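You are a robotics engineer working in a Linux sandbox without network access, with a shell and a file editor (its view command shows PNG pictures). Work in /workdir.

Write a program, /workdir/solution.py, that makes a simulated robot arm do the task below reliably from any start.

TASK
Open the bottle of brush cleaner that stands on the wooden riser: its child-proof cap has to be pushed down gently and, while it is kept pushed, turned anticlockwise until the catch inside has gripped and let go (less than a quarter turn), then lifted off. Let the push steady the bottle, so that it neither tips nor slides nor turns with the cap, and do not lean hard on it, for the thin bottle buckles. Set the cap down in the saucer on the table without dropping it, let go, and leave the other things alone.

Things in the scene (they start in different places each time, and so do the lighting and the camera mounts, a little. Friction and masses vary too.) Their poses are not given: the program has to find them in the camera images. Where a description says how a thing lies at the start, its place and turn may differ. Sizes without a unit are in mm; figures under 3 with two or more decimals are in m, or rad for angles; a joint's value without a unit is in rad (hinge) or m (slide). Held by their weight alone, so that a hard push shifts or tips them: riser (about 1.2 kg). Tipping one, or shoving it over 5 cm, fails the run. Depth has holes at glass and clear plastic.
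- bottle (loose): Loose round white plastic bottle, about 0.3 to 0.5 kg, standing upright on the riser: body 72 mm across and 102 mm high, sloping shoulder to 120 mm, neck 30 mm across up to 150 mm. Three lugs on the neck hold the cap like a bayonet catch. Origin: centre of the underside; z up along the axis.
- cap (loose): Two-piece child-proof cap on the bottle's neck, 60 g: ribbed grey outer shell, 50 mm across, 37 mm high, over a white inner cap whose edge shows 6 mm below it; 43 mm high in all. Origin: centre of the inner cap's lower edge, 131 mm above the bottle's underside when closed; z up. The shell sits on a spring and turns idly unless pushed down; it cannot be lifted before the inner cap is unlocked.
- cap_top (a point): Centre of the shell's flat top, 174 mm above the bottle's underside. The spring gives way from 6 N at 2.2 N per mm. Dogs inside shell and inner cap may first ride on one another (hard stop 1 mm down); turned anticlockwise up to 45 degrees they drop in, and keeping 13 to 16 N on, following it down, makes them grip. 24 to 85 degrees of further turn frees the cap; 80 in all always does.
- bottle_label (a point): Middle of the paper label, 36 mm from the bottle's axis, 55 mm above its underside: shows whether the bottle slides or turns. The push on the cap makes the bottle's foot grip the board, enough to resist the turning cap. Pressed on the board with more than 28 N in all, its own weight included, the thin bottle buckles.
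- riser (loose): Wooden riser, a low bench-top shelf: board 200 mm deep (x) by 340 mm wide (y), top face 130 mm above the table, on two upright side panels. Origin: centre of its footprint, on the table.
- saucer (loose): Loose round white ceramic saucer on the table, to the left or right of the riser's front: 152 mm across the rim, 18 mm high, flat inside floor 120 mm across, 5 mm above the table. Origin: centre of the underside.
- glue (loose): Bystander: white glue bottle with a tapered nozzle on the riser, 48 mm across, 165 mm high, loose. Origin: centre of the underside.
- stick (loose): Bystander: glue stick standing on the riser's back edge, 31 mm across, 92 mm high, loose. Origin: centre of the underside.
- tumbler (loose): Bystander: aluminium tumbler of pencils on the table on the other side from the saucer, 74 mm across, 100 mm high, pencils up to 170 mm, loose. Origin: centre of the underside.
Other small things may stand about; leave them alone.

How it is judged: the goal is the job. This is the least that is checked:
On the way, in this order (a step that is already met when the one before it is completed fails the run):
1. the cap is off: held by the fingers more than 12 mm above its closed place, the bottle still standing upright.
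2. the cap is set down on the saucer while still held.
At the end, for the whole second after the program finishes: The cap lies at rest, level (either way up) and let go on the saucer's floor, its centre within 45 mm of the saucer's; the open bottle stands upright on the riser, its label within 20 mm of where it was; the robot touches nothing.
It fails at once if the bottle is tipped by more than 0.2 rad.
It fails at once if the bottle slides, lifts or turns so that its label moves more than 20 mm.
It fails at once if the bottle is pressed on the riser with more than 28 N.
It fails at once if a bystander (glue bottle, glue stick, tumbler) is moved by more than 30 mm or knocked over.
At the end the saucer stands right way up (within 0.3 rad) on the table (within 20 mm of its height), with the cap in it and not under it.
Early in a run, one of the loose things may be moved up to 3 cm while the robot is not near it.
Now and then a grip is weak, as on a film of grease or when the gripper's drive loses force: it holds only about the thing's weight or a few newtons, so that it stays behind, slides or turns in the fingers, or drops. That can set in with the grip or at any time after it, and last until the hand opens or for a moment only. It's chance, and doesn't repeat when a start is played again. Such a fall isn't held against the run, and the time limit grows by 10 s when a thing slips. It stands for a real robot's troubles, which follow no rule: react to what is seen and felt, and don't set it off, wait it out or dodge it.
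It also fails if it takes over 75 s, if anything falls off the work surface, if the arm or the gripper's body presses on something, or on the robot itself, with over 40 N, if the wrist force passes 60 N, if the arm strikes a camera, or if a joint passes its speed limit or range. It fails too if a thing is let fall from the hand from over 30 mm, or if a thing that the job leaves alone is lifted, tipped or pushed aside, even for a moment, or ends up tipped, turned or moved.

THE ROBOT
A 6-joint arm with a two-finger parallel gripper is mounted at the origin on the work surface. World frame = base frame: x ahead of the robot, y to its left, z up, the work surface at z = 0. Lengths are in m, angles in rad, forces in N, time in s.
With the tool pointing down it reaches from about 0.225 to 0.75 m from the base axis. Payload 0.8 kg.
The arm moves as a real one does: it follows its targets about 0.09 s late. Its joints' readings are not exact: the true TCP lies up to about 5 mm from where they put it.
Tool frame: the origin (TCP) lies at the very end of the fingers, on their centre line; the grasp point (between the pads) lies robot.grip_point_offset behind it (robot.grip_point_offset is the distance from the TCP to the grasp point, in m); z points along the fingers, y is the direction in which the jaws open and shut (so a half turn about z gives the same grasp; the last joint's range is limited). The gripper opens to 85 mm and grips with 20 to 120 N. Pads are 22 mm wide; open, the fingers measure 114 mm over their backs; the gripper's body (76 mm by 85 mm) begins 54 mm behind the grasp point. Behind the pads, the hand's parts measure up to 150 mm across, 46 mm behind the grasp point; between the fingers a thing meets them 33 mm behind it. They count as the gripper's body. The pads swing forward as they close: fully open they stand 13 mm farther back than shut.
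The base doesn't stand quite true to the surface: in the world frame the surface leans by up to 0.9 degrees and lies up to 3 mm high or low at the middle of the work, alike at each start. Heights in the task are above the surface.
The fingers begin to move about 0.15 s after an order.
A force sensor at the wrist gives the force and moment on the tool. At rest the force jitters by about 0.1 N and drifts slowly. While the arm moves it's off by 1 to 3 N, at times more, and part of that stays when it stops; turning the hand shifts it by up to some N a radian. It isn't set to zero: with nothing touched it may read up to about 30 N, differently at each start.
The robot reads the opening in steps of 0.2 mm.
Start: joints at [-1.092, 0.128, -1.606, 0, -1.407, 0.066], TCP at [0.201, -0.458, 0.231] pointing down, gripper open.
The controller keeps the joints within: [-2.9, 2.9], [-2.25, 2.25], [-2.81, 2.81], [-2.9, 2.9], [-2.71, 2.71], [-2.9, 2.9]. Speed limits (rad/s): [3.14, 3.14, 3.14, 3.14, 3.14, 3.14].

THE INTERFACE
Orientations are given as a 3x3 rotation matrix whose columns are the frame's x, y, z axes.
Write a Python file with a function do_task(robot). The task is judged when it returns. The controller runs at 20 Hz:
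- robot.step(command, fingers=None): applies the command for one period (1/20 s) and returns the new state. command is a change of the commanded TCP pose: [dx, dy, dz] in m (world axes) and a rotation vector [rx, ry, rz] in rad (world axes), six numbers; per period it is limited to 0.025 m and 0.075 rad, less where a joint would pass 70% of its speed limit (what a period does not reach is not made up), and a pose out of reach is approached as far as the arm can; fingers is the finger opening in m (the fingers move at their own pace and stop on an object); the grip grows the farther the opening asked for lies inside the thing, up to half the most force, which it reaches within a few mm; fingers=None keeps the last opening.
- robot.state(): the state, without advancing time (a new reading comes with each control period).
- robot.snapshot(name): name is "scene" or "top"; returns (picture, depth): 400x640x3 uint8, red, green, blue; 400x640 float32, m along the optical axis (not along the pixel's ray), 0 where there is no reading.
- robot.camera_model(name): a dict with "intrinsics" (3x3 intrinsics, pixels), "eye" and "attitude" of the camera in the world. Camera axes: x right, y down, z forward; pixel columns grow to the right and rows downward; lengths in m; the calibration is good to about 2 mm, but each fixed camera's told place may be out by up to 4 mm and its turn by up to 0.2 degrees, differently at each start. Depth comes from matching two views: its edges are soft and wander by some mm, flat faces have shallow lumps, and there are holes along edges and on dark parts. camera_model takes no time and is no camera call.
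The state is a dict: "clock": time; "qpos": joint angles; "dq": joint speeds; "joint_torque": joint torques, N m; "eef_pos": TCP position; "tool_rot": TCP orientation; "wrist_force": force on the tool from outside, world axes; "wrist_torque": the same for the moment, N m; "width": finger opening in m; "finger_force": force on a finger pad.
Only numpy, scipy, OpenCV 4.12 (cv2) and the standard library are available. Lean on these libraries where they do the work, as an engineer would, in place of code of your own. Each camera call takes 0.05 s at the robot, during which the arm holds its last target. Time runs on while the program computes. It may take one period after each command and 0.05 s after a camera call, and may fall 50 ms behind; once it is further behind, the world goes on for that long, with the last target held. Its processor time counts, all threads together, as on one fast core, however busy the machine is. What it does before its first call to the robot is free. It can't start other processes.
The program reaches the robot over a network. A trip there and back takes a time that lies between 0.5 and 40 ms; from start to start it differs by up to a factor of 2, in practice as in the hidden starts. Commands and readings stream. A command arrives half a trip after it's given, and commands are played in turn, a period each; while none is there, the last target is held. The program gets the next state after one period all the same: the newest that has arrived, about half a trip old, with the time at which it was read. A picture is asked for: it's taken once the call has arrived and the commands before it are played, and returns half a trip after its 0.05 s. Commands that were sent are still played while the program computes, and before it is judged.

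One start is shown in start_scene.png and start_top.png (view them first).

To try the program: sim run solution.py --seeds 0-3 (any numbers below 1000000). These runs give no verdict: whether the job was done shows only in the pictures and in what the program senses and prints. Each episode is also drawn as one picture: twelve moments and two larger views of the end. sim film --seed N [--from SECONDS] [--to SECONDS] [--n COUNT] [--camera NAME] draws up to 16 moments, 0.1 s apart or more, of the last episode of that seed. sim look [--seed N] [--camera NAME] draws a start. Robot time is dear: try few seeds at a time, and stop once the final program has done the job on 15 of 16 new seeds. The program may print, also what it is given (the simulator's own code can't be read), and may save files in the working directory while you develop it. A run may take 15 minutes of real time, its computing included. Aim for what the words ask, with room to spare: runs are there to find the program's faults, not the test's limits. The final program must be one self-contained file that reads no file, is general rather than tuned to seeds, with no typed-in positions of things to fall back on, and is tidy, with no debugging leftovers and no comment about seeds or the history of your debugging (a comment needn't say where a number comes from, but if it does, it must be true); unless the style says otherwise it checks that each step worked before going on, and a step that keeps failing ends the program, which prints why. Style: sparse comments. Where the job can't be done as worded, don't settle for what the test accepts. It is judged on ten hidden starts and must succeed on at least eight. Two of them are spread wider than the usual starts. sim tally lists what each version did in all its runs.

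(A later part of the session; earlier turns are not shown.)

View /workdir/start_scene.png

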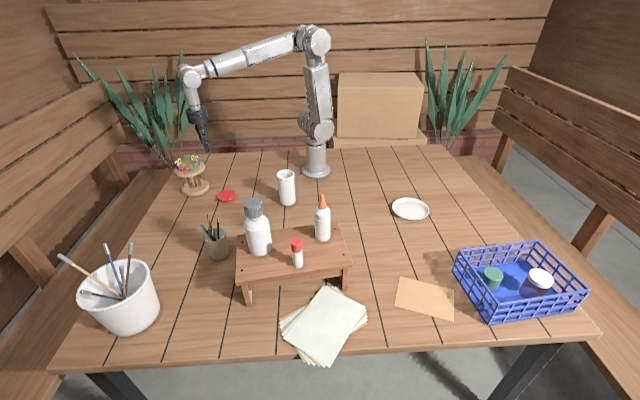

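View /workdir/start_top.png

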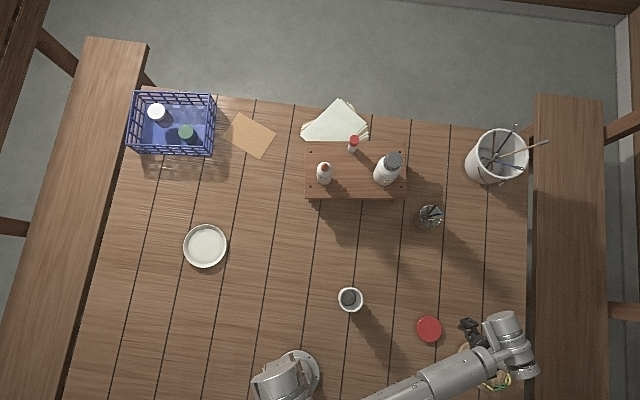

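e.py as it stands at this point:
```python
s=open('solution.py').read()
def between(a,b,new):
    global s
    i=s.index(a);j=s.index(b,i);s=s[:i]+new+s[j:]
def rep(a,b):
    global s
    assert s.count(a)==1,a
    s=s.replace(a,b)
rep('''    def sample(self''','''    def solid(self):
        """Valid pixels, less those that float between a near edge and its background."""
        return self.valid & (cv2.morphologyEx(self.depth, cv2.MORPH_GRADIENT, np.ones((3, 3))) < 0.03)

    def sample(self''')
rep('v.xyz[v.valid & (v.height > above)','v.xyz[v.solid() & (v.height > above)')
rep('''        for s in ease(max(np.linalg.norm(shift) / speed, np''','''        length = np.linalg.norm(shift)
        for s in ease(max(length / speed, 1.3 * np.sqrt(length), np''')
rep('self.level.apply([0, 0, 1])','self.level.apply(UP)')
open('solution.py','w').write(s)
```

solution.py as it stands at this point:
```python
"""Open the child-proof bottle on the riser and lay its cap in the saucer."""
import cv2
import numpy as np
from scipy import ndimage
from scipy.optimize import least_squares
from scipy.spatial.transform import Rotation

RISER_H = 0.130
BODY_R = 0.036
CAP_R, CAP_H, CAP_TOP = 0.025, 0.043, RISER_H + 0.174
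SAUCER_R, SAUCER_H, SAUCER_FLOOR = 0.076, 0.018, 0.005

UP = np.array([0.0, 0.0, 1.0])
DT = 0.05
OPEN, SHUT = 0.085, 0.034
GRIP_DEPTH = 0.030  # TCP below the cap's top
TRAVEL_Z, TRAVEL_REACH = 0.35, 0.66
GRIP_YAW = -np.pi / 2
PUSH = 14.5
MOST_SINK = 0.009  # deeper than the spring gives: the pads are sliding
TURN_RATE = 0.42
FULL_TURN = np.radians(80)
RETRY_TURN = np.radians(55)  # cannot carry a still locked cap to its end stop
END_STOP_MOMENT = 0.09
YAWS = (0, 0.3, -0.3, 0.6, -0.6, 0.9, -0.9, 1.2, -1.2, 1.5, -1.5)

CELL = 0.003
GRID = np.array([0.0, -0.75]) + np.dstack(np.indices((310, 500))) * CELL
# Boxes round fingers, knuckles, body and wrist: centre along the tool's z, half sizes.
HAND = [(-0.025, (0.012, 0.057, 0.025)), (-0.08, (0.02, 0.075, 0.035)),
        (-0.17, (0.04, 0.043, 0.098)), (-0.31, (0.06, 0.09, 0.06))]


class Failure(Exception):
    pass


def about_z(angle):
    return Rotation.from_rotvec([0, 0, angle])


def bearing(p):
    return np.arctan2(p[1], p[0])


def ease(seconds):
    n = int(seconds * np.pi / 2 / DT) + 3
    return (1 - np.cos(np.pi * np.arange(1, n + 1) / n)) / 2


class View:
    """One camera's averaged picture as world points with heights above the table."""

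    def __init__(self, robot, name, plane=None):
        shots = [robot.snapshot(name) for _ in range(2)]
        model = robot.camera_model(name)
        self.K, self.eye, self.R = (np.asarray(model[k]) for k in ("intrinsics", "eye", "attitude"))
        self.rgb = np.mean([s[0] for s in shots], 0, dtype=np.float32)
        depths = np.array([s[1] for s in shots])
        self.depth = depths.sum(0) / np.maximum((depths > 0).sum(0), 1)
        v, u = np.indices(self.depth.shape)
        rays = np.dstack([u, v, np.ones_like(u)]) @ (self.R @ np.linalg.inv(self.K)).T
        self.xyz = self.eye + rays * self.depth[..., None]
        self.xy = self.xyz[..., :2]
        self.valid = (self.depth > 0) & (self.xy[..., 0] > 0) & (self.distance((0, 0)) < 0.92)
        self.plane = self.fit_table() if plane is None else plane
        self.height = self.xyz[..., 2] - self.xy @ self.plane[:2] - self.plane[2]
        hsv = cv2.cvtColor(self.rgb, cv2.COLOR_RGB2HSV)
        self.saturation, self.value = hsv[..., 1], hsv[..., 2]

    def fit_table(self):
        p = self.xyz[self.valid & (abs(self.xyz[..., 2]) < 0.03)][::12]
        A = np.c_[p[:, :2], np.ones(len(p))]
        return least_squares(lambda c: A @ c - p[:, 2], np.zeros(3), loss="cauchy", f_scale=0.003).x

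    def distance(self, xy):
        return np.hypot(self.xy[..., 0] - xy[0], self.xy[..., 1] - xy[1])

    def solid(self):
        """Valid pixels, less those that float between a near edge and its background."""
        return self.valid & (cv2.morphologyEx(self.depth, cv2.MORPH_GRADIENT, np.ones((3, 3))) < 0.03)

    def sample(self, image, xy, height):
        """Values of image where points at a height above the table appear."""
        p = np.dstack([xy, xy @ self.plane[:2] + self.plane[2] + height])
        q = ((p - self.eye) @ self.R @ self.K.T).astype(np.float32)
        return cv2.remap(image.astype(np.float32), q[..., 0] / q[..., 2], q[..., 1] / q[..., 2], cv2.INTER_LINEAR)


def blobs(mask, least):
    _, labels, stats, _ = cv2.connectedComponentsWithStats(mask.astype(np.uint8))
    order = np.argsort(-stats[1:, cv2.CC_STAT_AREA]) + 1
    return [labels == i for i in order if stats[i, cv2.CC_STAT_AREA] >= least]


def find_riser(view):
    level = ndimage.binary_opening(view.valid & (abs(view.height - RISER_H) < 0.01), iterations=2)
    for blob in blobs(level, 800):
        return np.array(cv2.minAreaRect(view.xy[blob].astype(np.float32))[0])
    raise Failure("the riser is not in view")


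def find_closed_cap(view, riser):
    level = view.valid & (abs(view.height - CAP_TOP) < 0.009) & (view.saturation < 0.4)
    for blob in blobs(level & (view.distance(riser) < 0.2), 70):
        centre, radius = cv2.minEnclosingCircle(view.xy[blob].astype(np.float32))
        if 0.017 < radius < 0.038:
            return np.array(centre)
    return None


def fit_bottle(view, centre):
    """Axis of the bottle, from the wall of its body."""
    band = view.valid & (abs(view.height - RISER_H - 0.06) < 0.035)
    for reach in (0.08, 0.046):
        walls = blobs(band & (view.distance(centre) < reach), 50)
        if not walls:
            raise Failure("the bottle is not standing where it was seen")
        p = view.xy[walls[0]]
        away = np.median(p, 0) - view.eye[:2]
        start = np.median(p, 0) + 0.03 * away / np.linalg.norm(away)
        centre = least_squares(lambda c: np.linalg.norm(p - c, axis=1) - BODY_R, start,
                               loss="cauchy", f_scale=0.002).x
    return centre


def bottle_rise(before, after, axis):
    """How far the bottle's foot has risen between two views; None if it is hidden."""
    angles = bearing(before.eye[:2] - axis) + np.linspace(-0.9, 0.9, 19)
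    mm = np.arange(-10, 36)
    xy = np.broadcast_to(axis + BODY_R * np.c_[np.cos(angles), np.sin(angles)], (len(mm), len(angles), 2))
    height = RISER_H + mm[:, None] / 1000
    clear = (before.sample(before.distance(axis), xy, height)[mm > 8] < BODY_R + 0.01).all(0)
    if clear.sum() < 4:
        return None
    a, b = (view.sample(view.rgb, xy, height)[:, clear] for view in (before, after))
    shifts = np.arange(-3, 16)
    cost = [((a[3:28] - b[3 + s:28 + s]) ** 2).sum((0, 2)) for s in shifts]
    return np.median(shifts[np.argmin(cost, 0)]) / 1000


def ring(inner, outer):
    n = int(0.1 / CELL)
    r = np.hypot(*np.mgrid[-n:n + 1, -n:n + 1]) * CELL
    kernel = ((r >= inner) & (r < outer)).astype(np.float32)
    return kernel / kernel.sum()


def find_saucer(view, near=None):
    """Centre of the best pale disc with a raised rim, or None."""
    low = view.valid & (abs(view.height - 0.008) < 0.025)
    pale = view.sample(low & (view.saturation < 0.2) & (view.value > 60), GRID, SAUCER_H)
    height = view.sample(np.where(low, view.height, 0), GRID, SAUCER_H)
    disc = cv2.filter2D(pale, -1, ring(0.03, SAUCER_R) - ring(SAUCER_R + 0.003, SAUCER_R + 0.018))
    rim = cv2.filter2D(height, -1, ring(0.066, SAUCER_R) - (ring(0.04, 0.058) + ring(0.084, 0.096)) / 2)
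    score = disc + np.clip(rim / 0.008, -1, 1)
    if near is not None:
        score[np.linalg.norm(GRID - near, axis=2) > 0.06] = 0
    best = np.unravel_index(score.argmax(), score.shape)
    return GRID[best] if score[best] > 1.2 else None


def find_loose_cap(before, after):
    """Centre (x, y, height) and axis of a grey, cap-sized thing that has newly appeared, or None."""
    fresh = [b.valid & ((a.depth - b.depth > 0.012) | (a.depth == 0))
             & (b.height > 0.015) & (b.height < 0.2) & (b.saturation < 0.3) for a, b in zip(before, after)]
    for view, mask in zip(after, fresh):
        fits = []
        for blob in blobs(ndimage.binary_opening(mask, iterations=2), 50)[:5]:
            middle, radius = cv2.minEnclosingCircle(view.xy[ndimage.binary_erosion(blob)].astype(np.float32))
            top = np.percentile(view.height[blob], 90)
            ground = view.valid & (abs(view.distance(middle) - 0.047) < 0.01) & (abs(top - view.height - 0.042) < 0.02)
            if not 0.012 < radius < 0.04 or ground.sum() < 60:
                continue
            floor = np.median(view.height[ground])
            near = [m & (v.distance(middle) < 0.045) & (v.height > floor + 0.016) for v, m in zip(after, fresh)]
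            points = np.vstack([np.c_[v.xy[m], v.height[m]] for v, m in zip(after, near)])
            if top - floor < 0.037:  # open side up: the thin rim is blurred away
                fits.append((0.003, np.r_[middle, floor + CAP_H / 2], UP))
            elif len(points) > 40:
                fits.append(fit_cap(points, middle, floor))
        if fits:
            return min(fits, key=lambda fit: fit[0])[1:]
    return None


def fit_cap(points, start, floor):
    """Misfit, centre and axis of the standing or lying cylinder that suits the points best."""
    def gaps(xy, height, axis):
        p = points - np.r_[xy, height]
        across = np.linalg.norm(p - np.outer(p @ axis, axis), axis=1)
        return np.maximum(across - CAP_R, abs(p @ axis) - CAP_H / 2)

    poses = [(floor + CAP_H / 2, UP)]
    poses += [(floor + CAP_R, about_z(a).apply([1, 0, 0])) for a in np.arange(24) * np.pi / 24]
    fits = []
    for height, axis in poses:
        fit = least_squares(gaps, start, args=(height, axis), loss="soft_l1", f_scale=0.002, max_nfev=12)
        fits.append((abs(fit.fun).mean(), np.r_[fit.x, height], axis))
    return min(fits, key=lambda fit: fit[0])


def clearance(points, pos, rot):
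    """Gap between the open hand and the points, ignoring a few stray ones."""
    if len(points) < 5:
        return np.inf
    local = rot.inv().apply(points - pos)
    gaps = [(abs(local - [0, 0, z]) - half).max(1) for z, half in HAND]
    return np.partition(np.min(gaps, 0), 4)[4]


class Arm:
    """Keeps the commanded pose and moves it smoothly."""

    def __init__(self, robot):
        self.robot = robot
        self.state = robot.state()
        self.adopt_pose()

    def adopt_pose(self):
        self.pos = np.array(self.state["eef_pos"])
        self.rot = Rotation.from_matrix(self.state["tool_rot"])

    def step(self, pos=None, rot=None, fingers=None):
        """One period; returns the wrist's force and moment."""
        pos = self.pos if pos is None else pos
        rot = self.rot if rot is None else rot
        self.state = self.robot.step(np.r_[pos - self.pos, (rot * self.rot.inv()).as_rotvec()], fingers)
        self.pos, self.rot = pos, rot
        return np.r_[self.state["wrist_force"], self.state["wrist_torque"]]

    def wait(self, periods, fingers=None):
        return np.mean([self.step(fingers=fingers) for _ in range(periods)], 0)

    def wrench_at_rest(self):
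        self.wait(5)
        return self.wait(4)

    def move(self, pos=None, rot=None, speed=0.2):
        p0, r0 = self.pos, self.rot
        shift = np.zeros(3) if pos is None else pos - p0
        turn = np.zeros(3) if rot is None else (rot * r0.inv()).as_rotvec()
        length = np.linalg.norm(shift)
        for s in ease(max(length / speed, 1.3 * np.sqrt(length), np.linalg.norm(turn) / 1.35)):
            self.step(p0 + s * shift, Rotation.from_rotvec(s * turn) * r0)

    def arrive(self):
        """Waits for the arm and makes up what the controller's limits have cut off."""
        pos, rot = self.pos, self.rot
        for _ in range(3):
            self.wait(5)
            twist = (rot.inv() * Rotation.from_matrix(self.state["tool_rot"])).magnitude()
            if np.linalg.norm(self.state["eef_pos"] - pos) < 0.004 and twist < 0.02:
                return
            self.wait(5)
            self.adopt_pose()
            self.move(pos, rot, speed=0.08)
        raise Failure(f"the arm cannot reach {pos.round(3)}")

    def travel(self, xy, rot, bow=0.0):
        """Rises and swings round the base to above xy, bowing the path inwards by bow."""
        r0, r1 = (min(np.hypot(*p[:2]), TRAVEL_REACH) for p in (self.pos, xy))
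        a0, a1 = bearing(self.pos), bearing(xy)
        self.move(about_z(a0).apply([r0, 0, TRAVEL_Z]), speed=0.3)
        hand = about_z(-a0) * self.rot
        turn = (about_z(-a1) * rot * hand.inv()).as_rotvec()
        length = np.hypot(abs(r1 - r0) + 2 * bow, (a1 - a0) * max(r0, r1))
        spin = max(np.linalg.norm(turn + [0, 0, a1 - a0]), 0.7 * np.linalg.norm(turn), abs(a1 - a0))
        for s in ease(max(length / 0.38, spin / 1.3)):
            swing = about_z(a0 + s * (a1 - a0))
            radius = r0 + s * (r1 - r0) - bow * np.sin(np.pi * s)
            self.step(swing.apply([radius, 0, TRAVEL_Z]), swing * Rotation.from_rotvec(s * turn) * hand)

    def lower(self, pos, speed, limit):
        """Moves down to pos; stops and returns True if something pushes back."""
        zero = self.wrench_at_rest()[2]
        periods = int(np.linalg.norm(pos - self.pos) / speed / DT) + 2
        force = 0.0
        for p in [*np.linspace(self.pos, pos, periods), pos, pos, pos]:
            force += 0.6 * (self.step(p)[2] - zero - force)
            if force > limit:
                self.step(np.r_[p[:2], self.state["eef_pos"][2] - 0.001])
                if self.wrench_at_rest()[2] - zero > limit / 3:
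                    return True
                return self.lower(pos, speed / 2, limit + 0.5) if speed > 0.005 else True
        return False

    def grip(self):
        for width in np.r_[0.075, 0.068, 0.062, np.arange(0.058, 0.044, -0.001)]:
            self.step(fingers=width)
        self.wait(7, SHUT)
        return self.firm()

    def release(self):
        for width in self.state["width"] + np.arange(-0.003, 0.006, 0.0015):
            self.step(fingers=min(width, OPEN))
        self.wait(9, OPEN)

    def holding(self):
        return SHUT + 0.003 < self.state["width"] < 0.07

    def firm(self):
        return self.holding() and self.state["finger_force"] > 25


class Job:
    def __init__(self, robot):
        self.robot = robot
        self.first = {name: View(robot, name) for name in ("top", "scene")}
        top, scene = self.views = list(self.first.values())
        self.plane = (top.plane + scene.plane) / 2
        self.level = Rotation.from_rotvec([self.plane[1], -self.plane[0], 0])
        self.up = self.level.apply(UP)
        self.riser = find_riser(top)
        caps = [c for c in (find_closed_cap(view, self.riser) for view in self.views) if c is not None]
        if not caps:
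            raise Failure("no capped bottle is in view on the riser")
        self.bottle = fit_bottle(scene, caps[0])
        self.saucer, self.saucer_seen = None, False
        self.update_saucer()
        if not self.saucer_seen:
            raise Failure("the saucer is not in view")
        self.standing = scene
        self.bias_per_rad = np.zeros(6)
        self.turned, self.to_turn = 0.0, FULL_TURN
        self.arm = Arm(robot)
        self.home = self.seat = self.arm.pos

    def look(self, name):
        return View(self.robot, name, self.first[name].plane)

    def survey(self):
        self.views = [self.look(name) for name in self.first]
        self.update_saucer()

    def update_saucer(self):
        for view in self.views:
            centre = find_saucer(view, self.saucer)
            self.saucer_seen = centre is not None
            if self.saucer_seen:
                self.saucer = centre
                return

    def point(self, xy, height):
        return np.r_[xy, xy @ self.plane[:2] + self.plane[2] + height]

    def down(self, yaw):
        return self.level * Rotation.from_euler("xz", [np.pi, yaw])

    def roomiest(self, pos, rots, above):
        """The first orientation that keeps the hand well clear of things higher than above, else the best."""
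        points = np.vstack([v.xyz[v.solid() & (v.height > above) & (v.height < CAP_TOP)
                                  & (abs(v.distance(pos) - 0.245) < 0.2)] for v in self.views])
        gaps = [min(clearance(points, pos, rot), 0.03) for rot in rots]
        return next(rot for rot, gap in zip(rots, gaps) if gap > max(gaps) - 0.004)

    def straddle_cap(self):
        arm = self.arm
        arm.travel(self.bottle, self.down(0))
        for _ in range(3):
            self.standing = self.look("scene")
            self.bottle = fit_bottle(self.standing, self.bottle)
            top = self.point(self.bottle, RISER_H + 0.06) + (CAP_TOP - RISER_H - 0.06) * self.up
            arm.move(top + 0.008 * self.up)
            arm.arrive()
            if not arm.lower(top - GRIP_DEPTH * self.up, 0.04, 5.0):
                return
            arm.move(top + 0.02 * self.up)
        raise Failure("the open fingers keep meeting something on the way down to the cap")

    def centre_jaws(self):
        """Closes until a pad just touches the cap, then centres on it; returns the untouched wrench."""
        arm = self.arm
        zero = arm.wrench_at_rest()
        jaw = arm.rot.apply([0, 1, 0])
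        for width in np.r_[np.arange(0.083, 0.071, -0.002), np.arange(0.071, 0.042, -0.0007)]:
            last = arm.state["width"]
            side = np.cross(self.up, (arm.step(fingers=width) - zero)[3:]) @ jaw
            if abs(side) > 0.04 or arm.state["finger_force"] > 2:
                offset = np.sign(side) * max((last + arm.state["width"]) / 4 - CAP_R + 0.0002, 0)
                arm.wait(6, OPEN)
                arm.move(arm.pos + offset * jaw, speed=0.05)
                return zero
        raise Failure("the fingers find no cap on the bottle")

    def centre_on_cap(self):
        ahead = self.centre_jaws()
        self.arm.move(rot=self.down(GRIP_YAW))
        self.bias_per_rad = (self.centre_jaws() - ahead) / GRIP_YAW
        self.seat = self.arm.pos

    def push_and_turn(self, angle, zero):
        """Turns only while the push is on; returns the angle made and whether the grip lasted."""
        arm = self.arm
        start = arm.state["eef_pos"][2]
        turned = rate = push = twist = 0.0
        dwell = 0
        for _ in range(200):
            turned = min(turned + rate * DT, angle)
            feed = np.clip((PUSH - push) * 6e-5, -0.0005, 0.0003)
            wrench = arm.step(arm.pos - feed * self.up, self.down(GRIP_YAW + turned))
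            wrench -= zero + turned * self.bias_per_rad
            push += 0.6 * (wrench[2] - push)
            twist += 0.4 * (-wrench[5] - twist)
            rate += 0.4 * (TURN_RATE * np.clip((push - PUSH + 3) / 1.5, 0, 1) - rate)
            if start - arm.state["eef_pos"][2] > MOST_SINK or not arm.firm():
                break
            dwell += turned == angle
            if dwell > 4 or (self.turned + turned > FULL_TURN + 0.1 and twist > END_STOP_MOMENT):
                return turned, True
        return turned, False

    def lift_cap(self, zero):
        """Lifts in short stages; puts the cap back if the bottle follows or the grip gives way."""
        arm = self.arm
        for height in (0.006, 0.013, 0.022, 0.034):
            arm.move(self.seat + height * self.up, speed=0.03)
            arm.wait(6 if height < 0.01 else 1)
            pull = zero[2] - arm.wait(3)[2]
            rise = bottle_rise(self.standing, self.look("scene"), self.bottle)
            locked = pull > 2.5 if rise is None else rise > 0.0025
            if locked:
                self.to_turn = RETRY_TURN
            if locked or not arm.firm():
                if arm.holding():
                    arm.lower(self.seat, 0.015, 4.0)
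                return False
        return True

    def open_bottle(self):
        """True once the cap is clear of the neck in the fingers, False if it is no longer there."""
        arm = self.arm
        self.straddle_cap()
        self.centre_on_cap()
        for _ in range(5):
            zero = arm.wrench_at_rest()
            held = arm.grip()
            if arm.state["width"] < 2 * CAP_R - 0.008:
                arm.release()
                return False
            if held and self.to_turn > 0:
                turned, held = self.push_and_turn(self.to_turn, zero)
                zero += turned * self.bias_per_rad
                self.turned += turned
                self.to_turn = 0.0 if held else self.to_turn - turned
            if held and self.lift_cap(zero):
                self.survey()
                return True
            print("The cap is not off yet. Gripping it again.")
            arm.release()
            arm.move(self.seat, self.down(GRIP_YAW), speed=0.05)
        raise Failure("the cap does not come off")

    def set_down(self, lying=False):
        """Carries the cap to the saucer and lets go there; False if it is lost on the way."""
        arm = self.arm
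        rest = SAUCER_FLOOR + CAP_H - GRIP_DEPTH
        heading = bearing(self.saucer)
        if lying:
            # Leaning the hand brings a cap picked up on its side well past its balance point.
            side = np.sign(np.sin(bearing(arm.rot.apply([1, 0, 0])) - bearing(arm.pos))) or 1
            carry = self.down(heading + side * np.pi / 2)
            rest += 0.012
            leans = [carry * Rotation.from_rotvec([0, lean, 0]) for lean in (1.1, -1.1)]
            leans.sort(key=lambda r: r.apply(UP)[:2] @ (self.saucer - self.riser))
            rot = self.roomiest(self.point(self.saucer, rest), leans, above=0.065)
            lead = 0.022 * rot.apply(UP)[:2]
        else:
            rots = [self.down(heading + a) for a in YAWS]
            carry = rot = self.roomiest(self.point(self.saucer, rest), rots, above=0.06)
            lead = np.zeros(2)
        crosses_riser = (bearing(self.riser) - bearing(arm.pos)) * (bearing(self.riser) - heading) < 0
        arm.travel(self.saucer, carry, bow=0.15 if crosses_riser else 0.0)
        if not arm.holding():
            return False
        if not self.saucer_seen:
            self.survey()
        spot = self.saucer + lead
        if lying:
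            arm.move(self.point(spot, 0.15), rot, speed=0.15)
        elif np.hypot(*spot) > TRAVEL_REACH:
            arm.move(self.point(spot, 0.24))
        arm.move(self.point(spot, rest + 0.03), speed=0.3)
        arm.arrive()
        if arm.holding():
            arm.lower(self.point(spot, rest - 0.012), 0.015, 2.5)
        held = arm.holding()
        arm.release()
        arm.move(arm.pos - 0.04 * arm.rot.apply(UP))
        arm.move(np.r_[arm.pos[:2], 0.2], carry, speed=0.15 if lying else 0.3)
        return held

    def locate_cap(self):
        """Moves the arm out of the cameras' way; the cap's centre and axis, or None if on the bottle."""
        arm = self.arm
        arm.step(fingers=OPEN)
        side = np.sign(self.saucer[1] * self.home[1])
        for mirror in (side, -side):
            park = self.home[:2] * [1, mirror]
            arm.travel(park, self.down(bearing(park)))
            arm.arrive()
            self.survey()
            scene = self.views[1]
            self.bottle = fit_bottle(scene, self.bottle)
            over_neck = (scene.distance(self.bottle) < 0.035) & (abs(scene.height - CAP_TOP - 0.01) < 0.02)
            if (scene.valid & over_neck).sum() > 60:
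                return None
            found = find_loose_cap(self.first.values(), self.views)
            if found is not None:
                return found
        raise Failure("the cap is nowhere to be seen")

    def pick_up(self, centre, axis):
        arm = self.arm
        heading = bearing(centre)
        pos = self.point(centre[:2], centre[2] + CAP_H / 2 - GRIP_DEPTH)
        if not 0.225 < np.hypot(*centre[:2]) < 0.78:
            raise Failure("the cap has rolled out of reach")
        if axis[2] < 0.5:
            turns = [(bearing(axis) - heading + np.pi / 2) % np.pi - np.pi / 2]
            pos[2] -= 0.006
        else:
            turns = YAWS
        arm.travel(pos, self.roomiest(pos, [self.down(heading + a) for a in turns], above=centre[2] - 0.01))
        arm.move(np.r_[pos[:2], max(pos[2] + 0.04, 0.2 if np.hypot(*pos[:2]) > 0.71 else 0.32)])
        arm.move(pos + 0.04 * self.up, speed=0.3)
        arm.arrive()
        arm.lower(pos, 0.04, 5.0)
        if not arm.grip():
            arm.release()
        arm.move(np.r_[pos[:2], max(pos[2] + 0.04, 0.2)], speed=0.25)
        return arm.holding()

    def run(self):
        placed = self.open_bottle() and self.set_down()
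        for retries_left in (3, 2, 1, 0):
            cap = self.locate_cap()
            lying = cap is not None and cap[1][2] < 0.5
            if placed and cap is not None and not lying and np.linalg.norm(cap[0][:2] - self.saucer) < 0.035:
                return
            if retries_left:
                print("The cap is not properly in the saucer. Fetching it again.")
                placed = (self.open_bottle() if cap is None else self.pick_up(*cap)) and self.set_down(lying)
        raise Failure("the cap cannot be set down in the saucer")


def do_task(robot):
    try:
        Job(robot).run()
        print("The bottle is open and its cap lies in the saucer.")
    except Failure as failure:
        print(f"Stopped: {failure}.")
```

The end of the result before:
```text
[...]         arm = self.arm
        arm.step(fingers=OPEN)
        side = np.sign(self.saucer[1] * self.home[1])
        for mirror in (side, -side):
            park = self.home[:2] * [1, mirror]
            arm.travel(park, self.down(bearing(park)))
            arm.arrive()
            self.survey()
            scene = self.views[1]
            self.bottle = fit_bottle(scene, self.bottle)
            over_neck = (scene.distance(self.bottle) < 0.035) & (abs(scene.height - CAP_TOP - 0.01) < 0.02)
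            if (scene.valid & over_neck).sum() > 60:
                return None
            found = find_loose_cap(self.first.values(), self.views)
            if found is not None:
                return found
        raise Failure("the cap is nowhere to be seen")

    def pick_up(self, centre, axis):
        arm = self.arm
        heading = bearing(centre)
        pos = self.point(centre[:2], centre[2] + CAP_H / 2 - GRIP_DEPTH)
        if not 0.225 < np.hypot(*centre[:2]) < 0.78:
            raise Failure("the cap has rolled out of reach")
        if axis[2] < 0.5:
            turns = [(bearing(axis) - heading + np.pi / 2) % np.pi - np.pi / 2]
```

```bash
cd /workdir; cat ed.py - > e.py <<'E'
rep('''            if abs(side) > 0.04 or arm.state["finger_force"] > 2:''','''            stalled = width < 0.044 and arm.state["width"] > 0.048
            if abs(side) > 0.04 or arm.state["finger_force"] > 2 or stalled:''')
open('solution.py','w').write(s)
E
python3 e.py; grep -c DBG solution.py; sim run solution.py --seeds 100-105
```

```text
0
seed 100: ran (42.85 s, 0.33 s of it while the program computed)
  peaks (forces smoothed over 0.04 s; joint_speed as a share of its limit): {'wrist_N': 15.14, 'joint_speed': 0.39}
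  printed:
    The bottle is open and its cap lies in the saucer.
seed 101: ran (41.55 s, 0.33 s of it while the program computed)
  peaks (forces smoothed over 0.04 s; joint_speed as a share of its limit): {'wrist_N': 14.78, 'joint_speed': 0.39}
  printed:
    The bottle is open and its cap lies in the saucer.
seed 102: ran (39.28 s, 0.33 s of it while the program computed)
  peaks (forces smoothed over 0.04 s; joint_speed as a share of its limit): {'wrist_N': 14.98, 'joint_speed': 0.39}
  printed:
    The bottle is open and its cap lies in the saucer.
seed 103: ran (39.96 s, 0.34 s of it while the program computed)
  peaks (forces smoothed over 0.04 s; joint_speed as a share of its limit): {'wrist_N': 15.06, 'joint_speed': 0.39}
  printed:
    The bottle is open and its cap lies in the saucer.
seed 104: ran (40.14 s, 0.26 s of it while the program computed)
  peaks (forces smoothed over 0.04 s; joint_speed as a share of its limit): {'wrist_N': 14.61, 'joint_speed': 0.39}
  printed:
    The bottle is open and its cap lies in the saucer.
seed 105: ran (39.92 s, 0.24 s of it while the program computed)
  peaks (forces smoothed over 0.04 s; joint_speed as a share of its limit): {'wrist_N': 15.01, 'joint_speed': 0.39}
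  printed:
    The bottle is open and its cap lies in the saucer.
seed 100 drawn, picture: /workdir/pics/film_28_100.png
seed 101 drawn, picture: /workdir/pics/film_28_101.png
seed 102 drawn, picture: /workdir/pics/film_28_102.png
seed 103 drawn, picture: /workdir/pics/film_28_103.png
seed 104 drawn, picture: /workdir/pics/film_28_104.png
seed 105 drawn, picture: /workdir/pics/film_28_105.png
6 run
```

```bash
cd /workdir; sim look --seed 100 --camera scene; sim look --seed 100 --camera top; python3 -c "
import cv2,glob
for f in glob.glob('pics/*100*'):print(f,cv2.imread(f).shape)"
```

View /workdir/pics/film_28_100.png

```text
picture: /workdir/pics/look_1.png
picture: /workdir/pics/look_2.png
pics/film_28_100.png (1125, 1200, 3)
```

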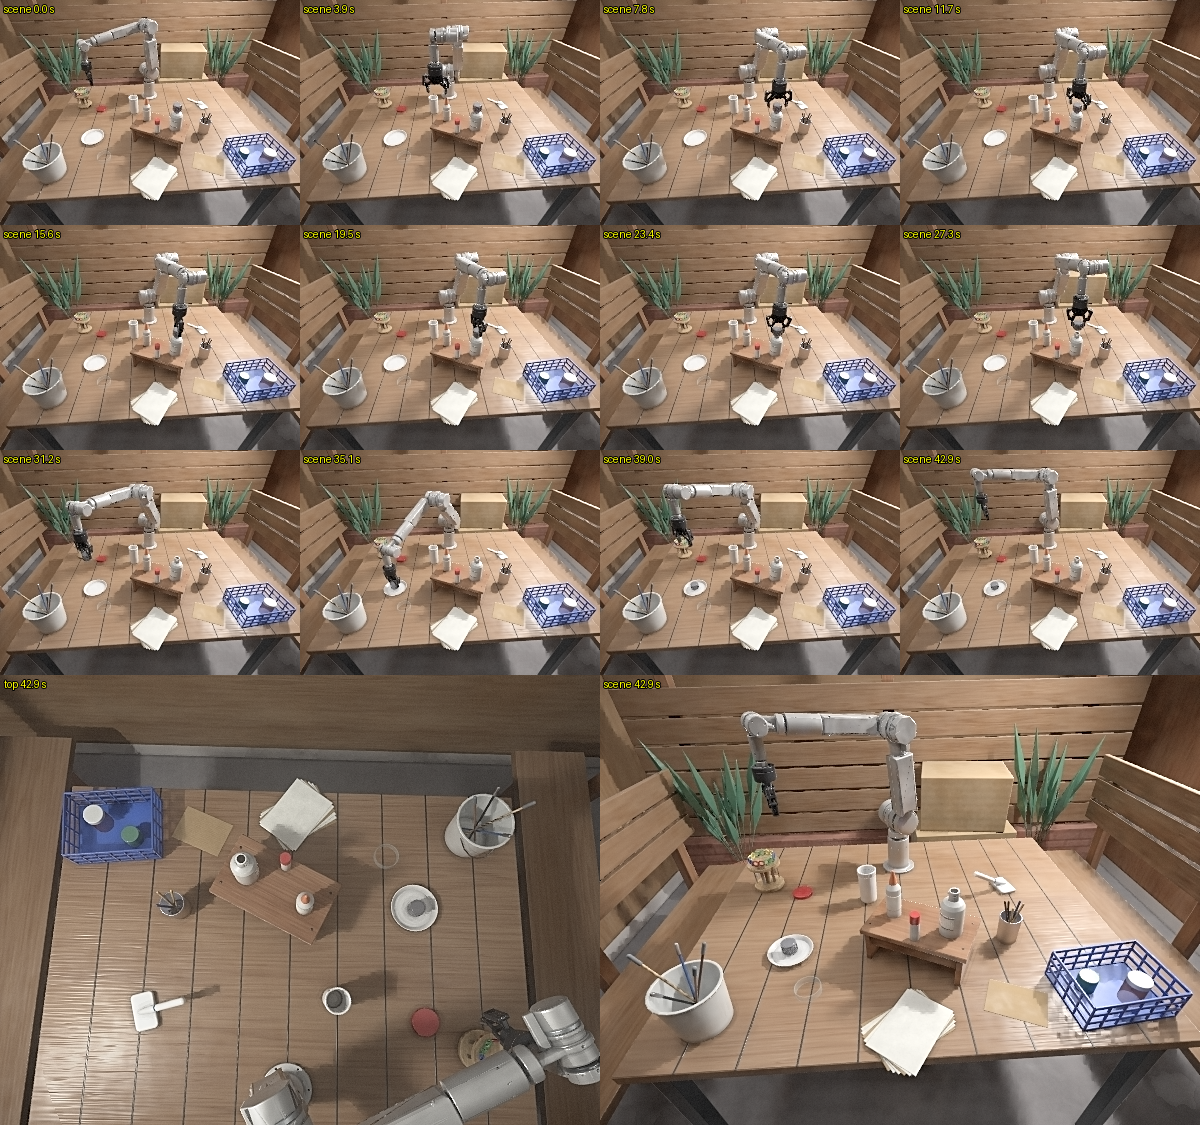

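```bash
cd /workdir; sim run solution.py --seeds 106-115 | grep -v drawn; python3 -c "
import cv2;print(cv2.imread('pics/look_1.png').shape)"
```

```text
seed 106: ran (41.19 s, 0.32 s of it while the program computed)
  peaks (forces smoothed over 0.04 s; joint_speed as a share of its limit): {'wrist_N': 14.82, 'joint_speed': 0.39}
  printed:
    The bottle is open and its cap lies in the saucer.
seed 107: ran (39.54 s, 0.33 s of it while the program computed)
  peaks (forces smoothed over 0.04 s; joint_speed as a share of its limit): {'wrist_N': 15.06, 'joint_speed': 0.39}
  printed:
    The bottle is open and its cap lies in the saucer.
seed 108: ran (40.03 s, 0.26 s of it while the program computed)
  peaks (forces smoothed over 0.04 s; joint_speed as a share of its limit): {'wrist_N': 14.79, 'joint_speed': 0.39}
  printed:
    The bottle is open and its cap lies in the saucer.
seed 109: ran (39.83 s, 0.33 s of it while the program computed)
  peaks (forces smoothed over 0.04 s; joint_speed as a share of its limit): {'wrist_N': 14.66, 'joint_speed': 0.39}
  printed:
    The bottle is open and its cap lies in the saucer.
seed 110: ran (41.09 s, 0.28 s of it while the program computed)
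  peaks (forces smoothed over 0.04 s; joint_speed as a share of its limit): {'wrist_N': 14.87, 'joint_speed': 0.39}
  printed:
    The bottle is open and its cap lies in the saucer.
seed 111: ran (40.16 s, 0.25 s of it while the program computed)
  peaks (forces smoothed over 0.04 s; joint_speed as a share of its limit): {'wrist_N': 14.73, 'joint_speed': 0.39}
  printed:
    The bottle is open and its cap lies in the saucer.
seed 112: ran (39.14 s, 0.28 s of it while the program computed)
  peaks (forces smoothed over 0.04 s; joint_speed as a share of its limit): {'wrist_N': 15.79, 'joint_speed': 0.39}
  printed:
    The bottle is open and its cap lies in the saucer.
seed 113: ran (39.01 s, 0.28 s of it while the program computed)
  peaks (forces smoothed over 0.04 s; joint_speed as a share of its limit): {'wrist_N': 14.69, 'joint_speed': 0.39}
  printed:
    The bottle is open and its cap lies in the saucer.
seed 114: ran (40.17 s, 0.26 s of it while the program computed)
  peaks (forces smoothed over 0.04 s; joint_speed as a share of its limit): {'wrist_N': 14.93, 'joint_speed': 0.39}
  printed:
    The bottle is open and its cap lies in the saucer.
seed 115: ran (38.47 s, 0.27 s of it while the program computed)
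  peaks (forces smoothed over 0.04 s; joint_speed as a share of its limit): {'wrist_N': 15.23, 'joint_speed': 0.39}
  printed:
    The bottle is open and its cap lies in the saucer.
10 run
(400, 640, 3)
```

```bash
cd /workdir; cat > cmp.py <<'E'
import cv2,glob,subprocess,numpy as np
sift=cv2.SIFT_create();T=[]
for s in range(100,116):
    f=cv2.imread(glob.glob(f'pics/film_*_{s}.png')[0]);end=f[675:,600:]
    a=cv2.imread(subprocess.check_output(f'sim look --seed {s} --camera scene',shell=True,text=True).split()[-1])
    (k1,d1),(k2,d2)=sift.detectAndCompute(end,None),sift.detectAndCompute(a,None)
    m=cv2.BFMatcher(crossCheck=True).match(d1,d2)
    H=cv2.estimateAffine2D(np.float32([k1[x.queryIdx].pt for x in m]),np.float32([k2[x.trainIdx].pt for x in m]))[0]
    b=cv2.warpAffine(end,H,(640,400),flags=cv2.INTER_CUBIC)
    t=cv2.resize(np.hstack([a[178:272,160:490],b[178:272,160:490]]),None,fx=2.6,fy=2.6,interpolation=cv2.INTER_CUBIC)
    cv2.putText(t,str(s),(5,25),0,.8,(0,255,255),2);T.append(t)
cv2.imwrite('c1.png',np.vstack(T[:8]));cv2.imwrite('c2.png',np.vstack(T[8:]))
E
python3 cmp.py; sim tally
```

View /workdir/c1.png

View /workdir/c2.png

```text
version 1, probe.py: 6 runs, on seeds 0-5; peak wrist force 0 N, highest fall 0 mm, largest shift of a thing to be left alone 0 mm
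version 2, t.py: 1 runs, on seeds 0; peak wrist force 13 N, highest fall 0 mm, largest shift of a thing to be left alone 0 mm
version 3, t.py: 4 runs, on seeds 1-4; peak wrist force 15 N, highest fall 0 mm, largest shift of a thing to be left alone 0 mm
version 4, t.py: 4 runs, on seeds 1-4; peak wrist force 15 N, highest fall 292 mm, largest shift of a thing to be left alone 3 mm
version 5, t.py: 3 runs, on seeds 1-3; peak wrist force 15 N, highest fall 296 mm, largest shift of a thing to be left alone 0 mm
version 6, t.py: 3 runs, on seeds 0-1,5; peak wrist force 15 N, highest fall 308 mm, largest shift of a thing to be left alone 0 mm
version 7, t.py: 1 runs, on seeds 0; peak wrist force 15 N, highest fall 19 mm, largest shift of a thing to be left alone 0 mm
version 8, solution.py as it stands: 16 runs, on seeds 100-115; peak wrist force 16 N, highest fall 0 mm, largest shift of a thing to be left alone 0 mm
```

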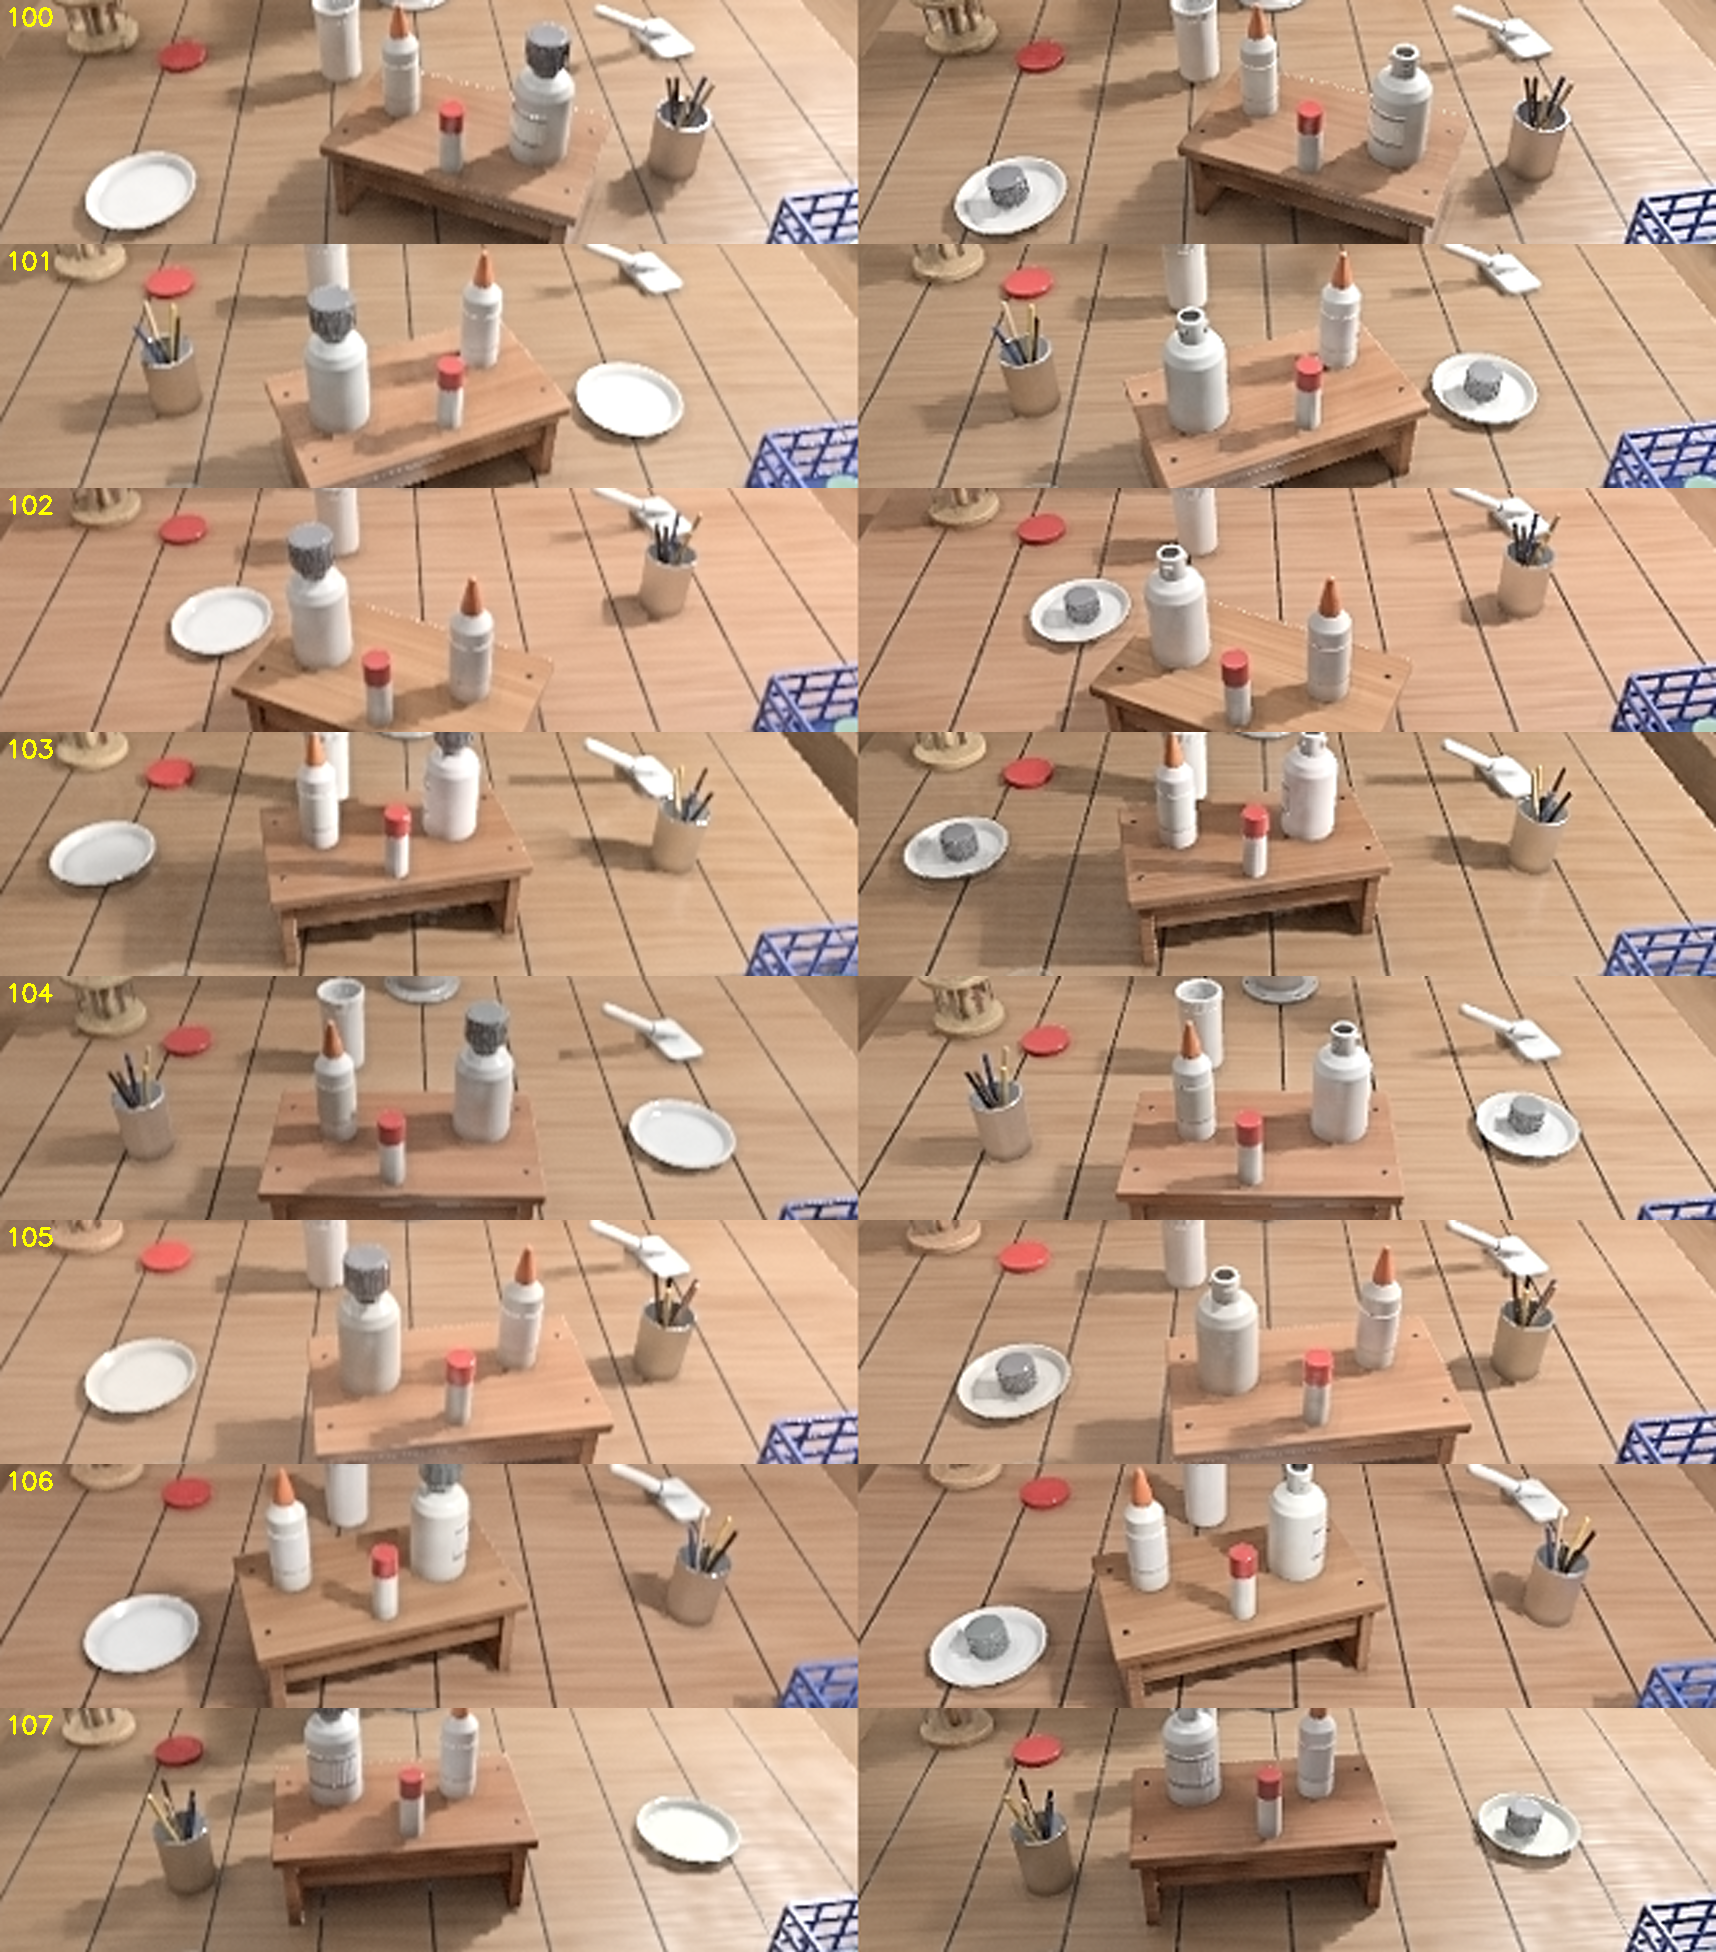

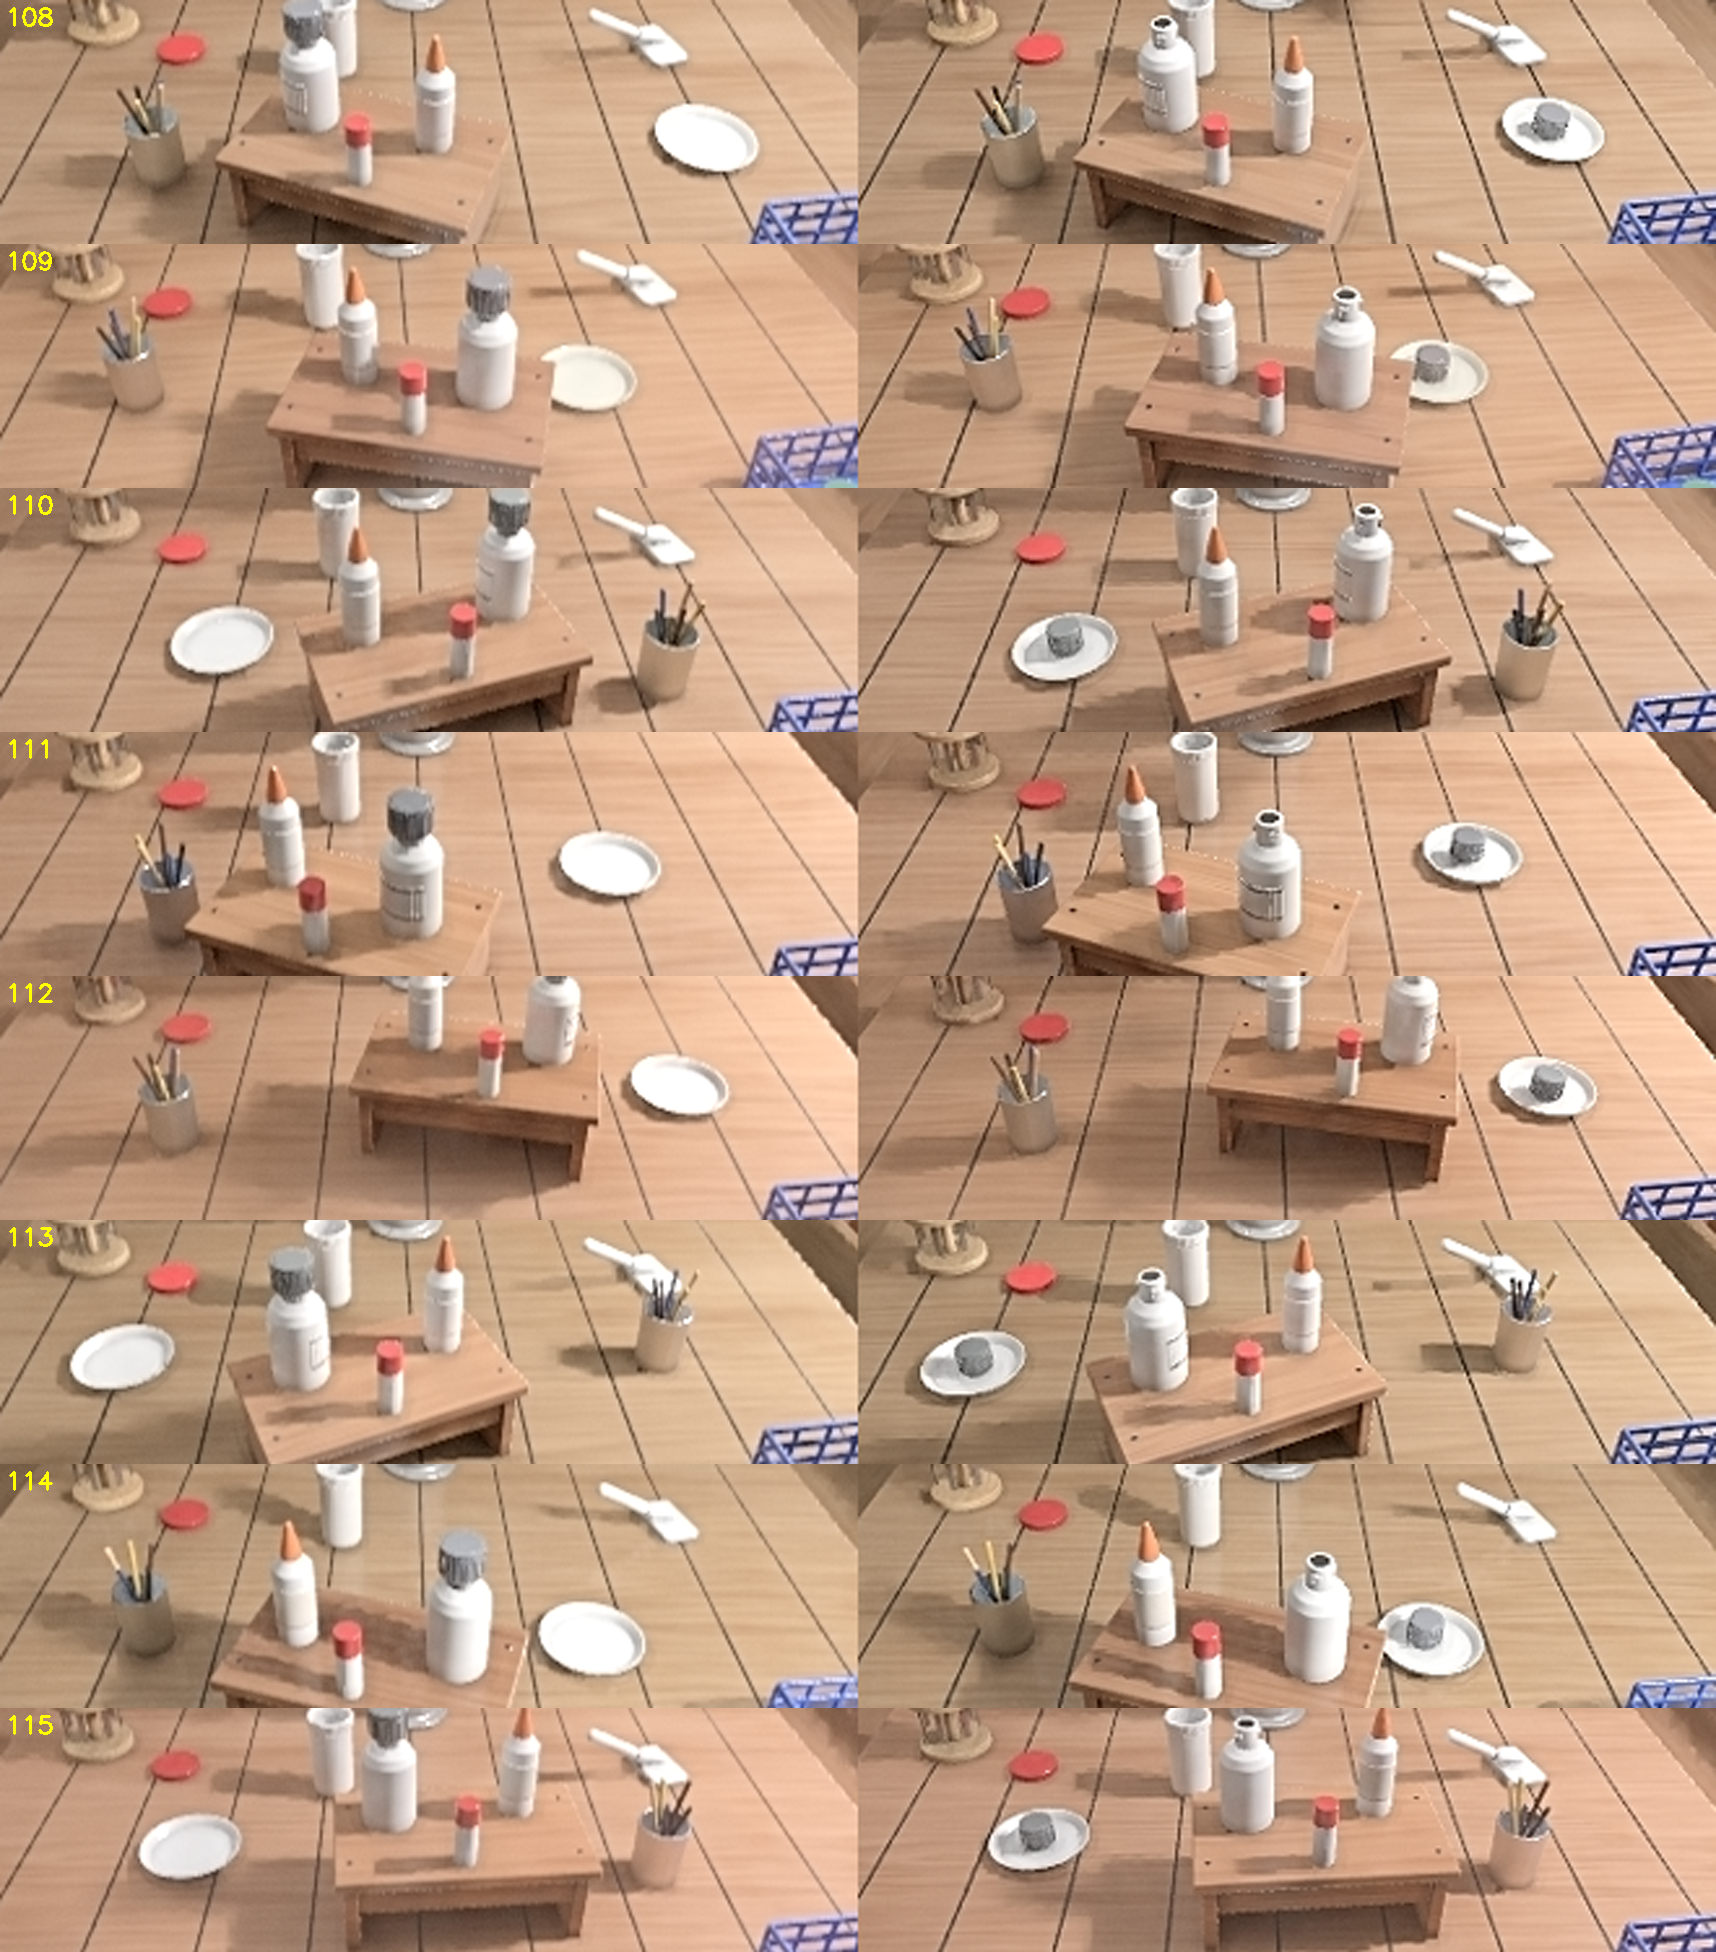

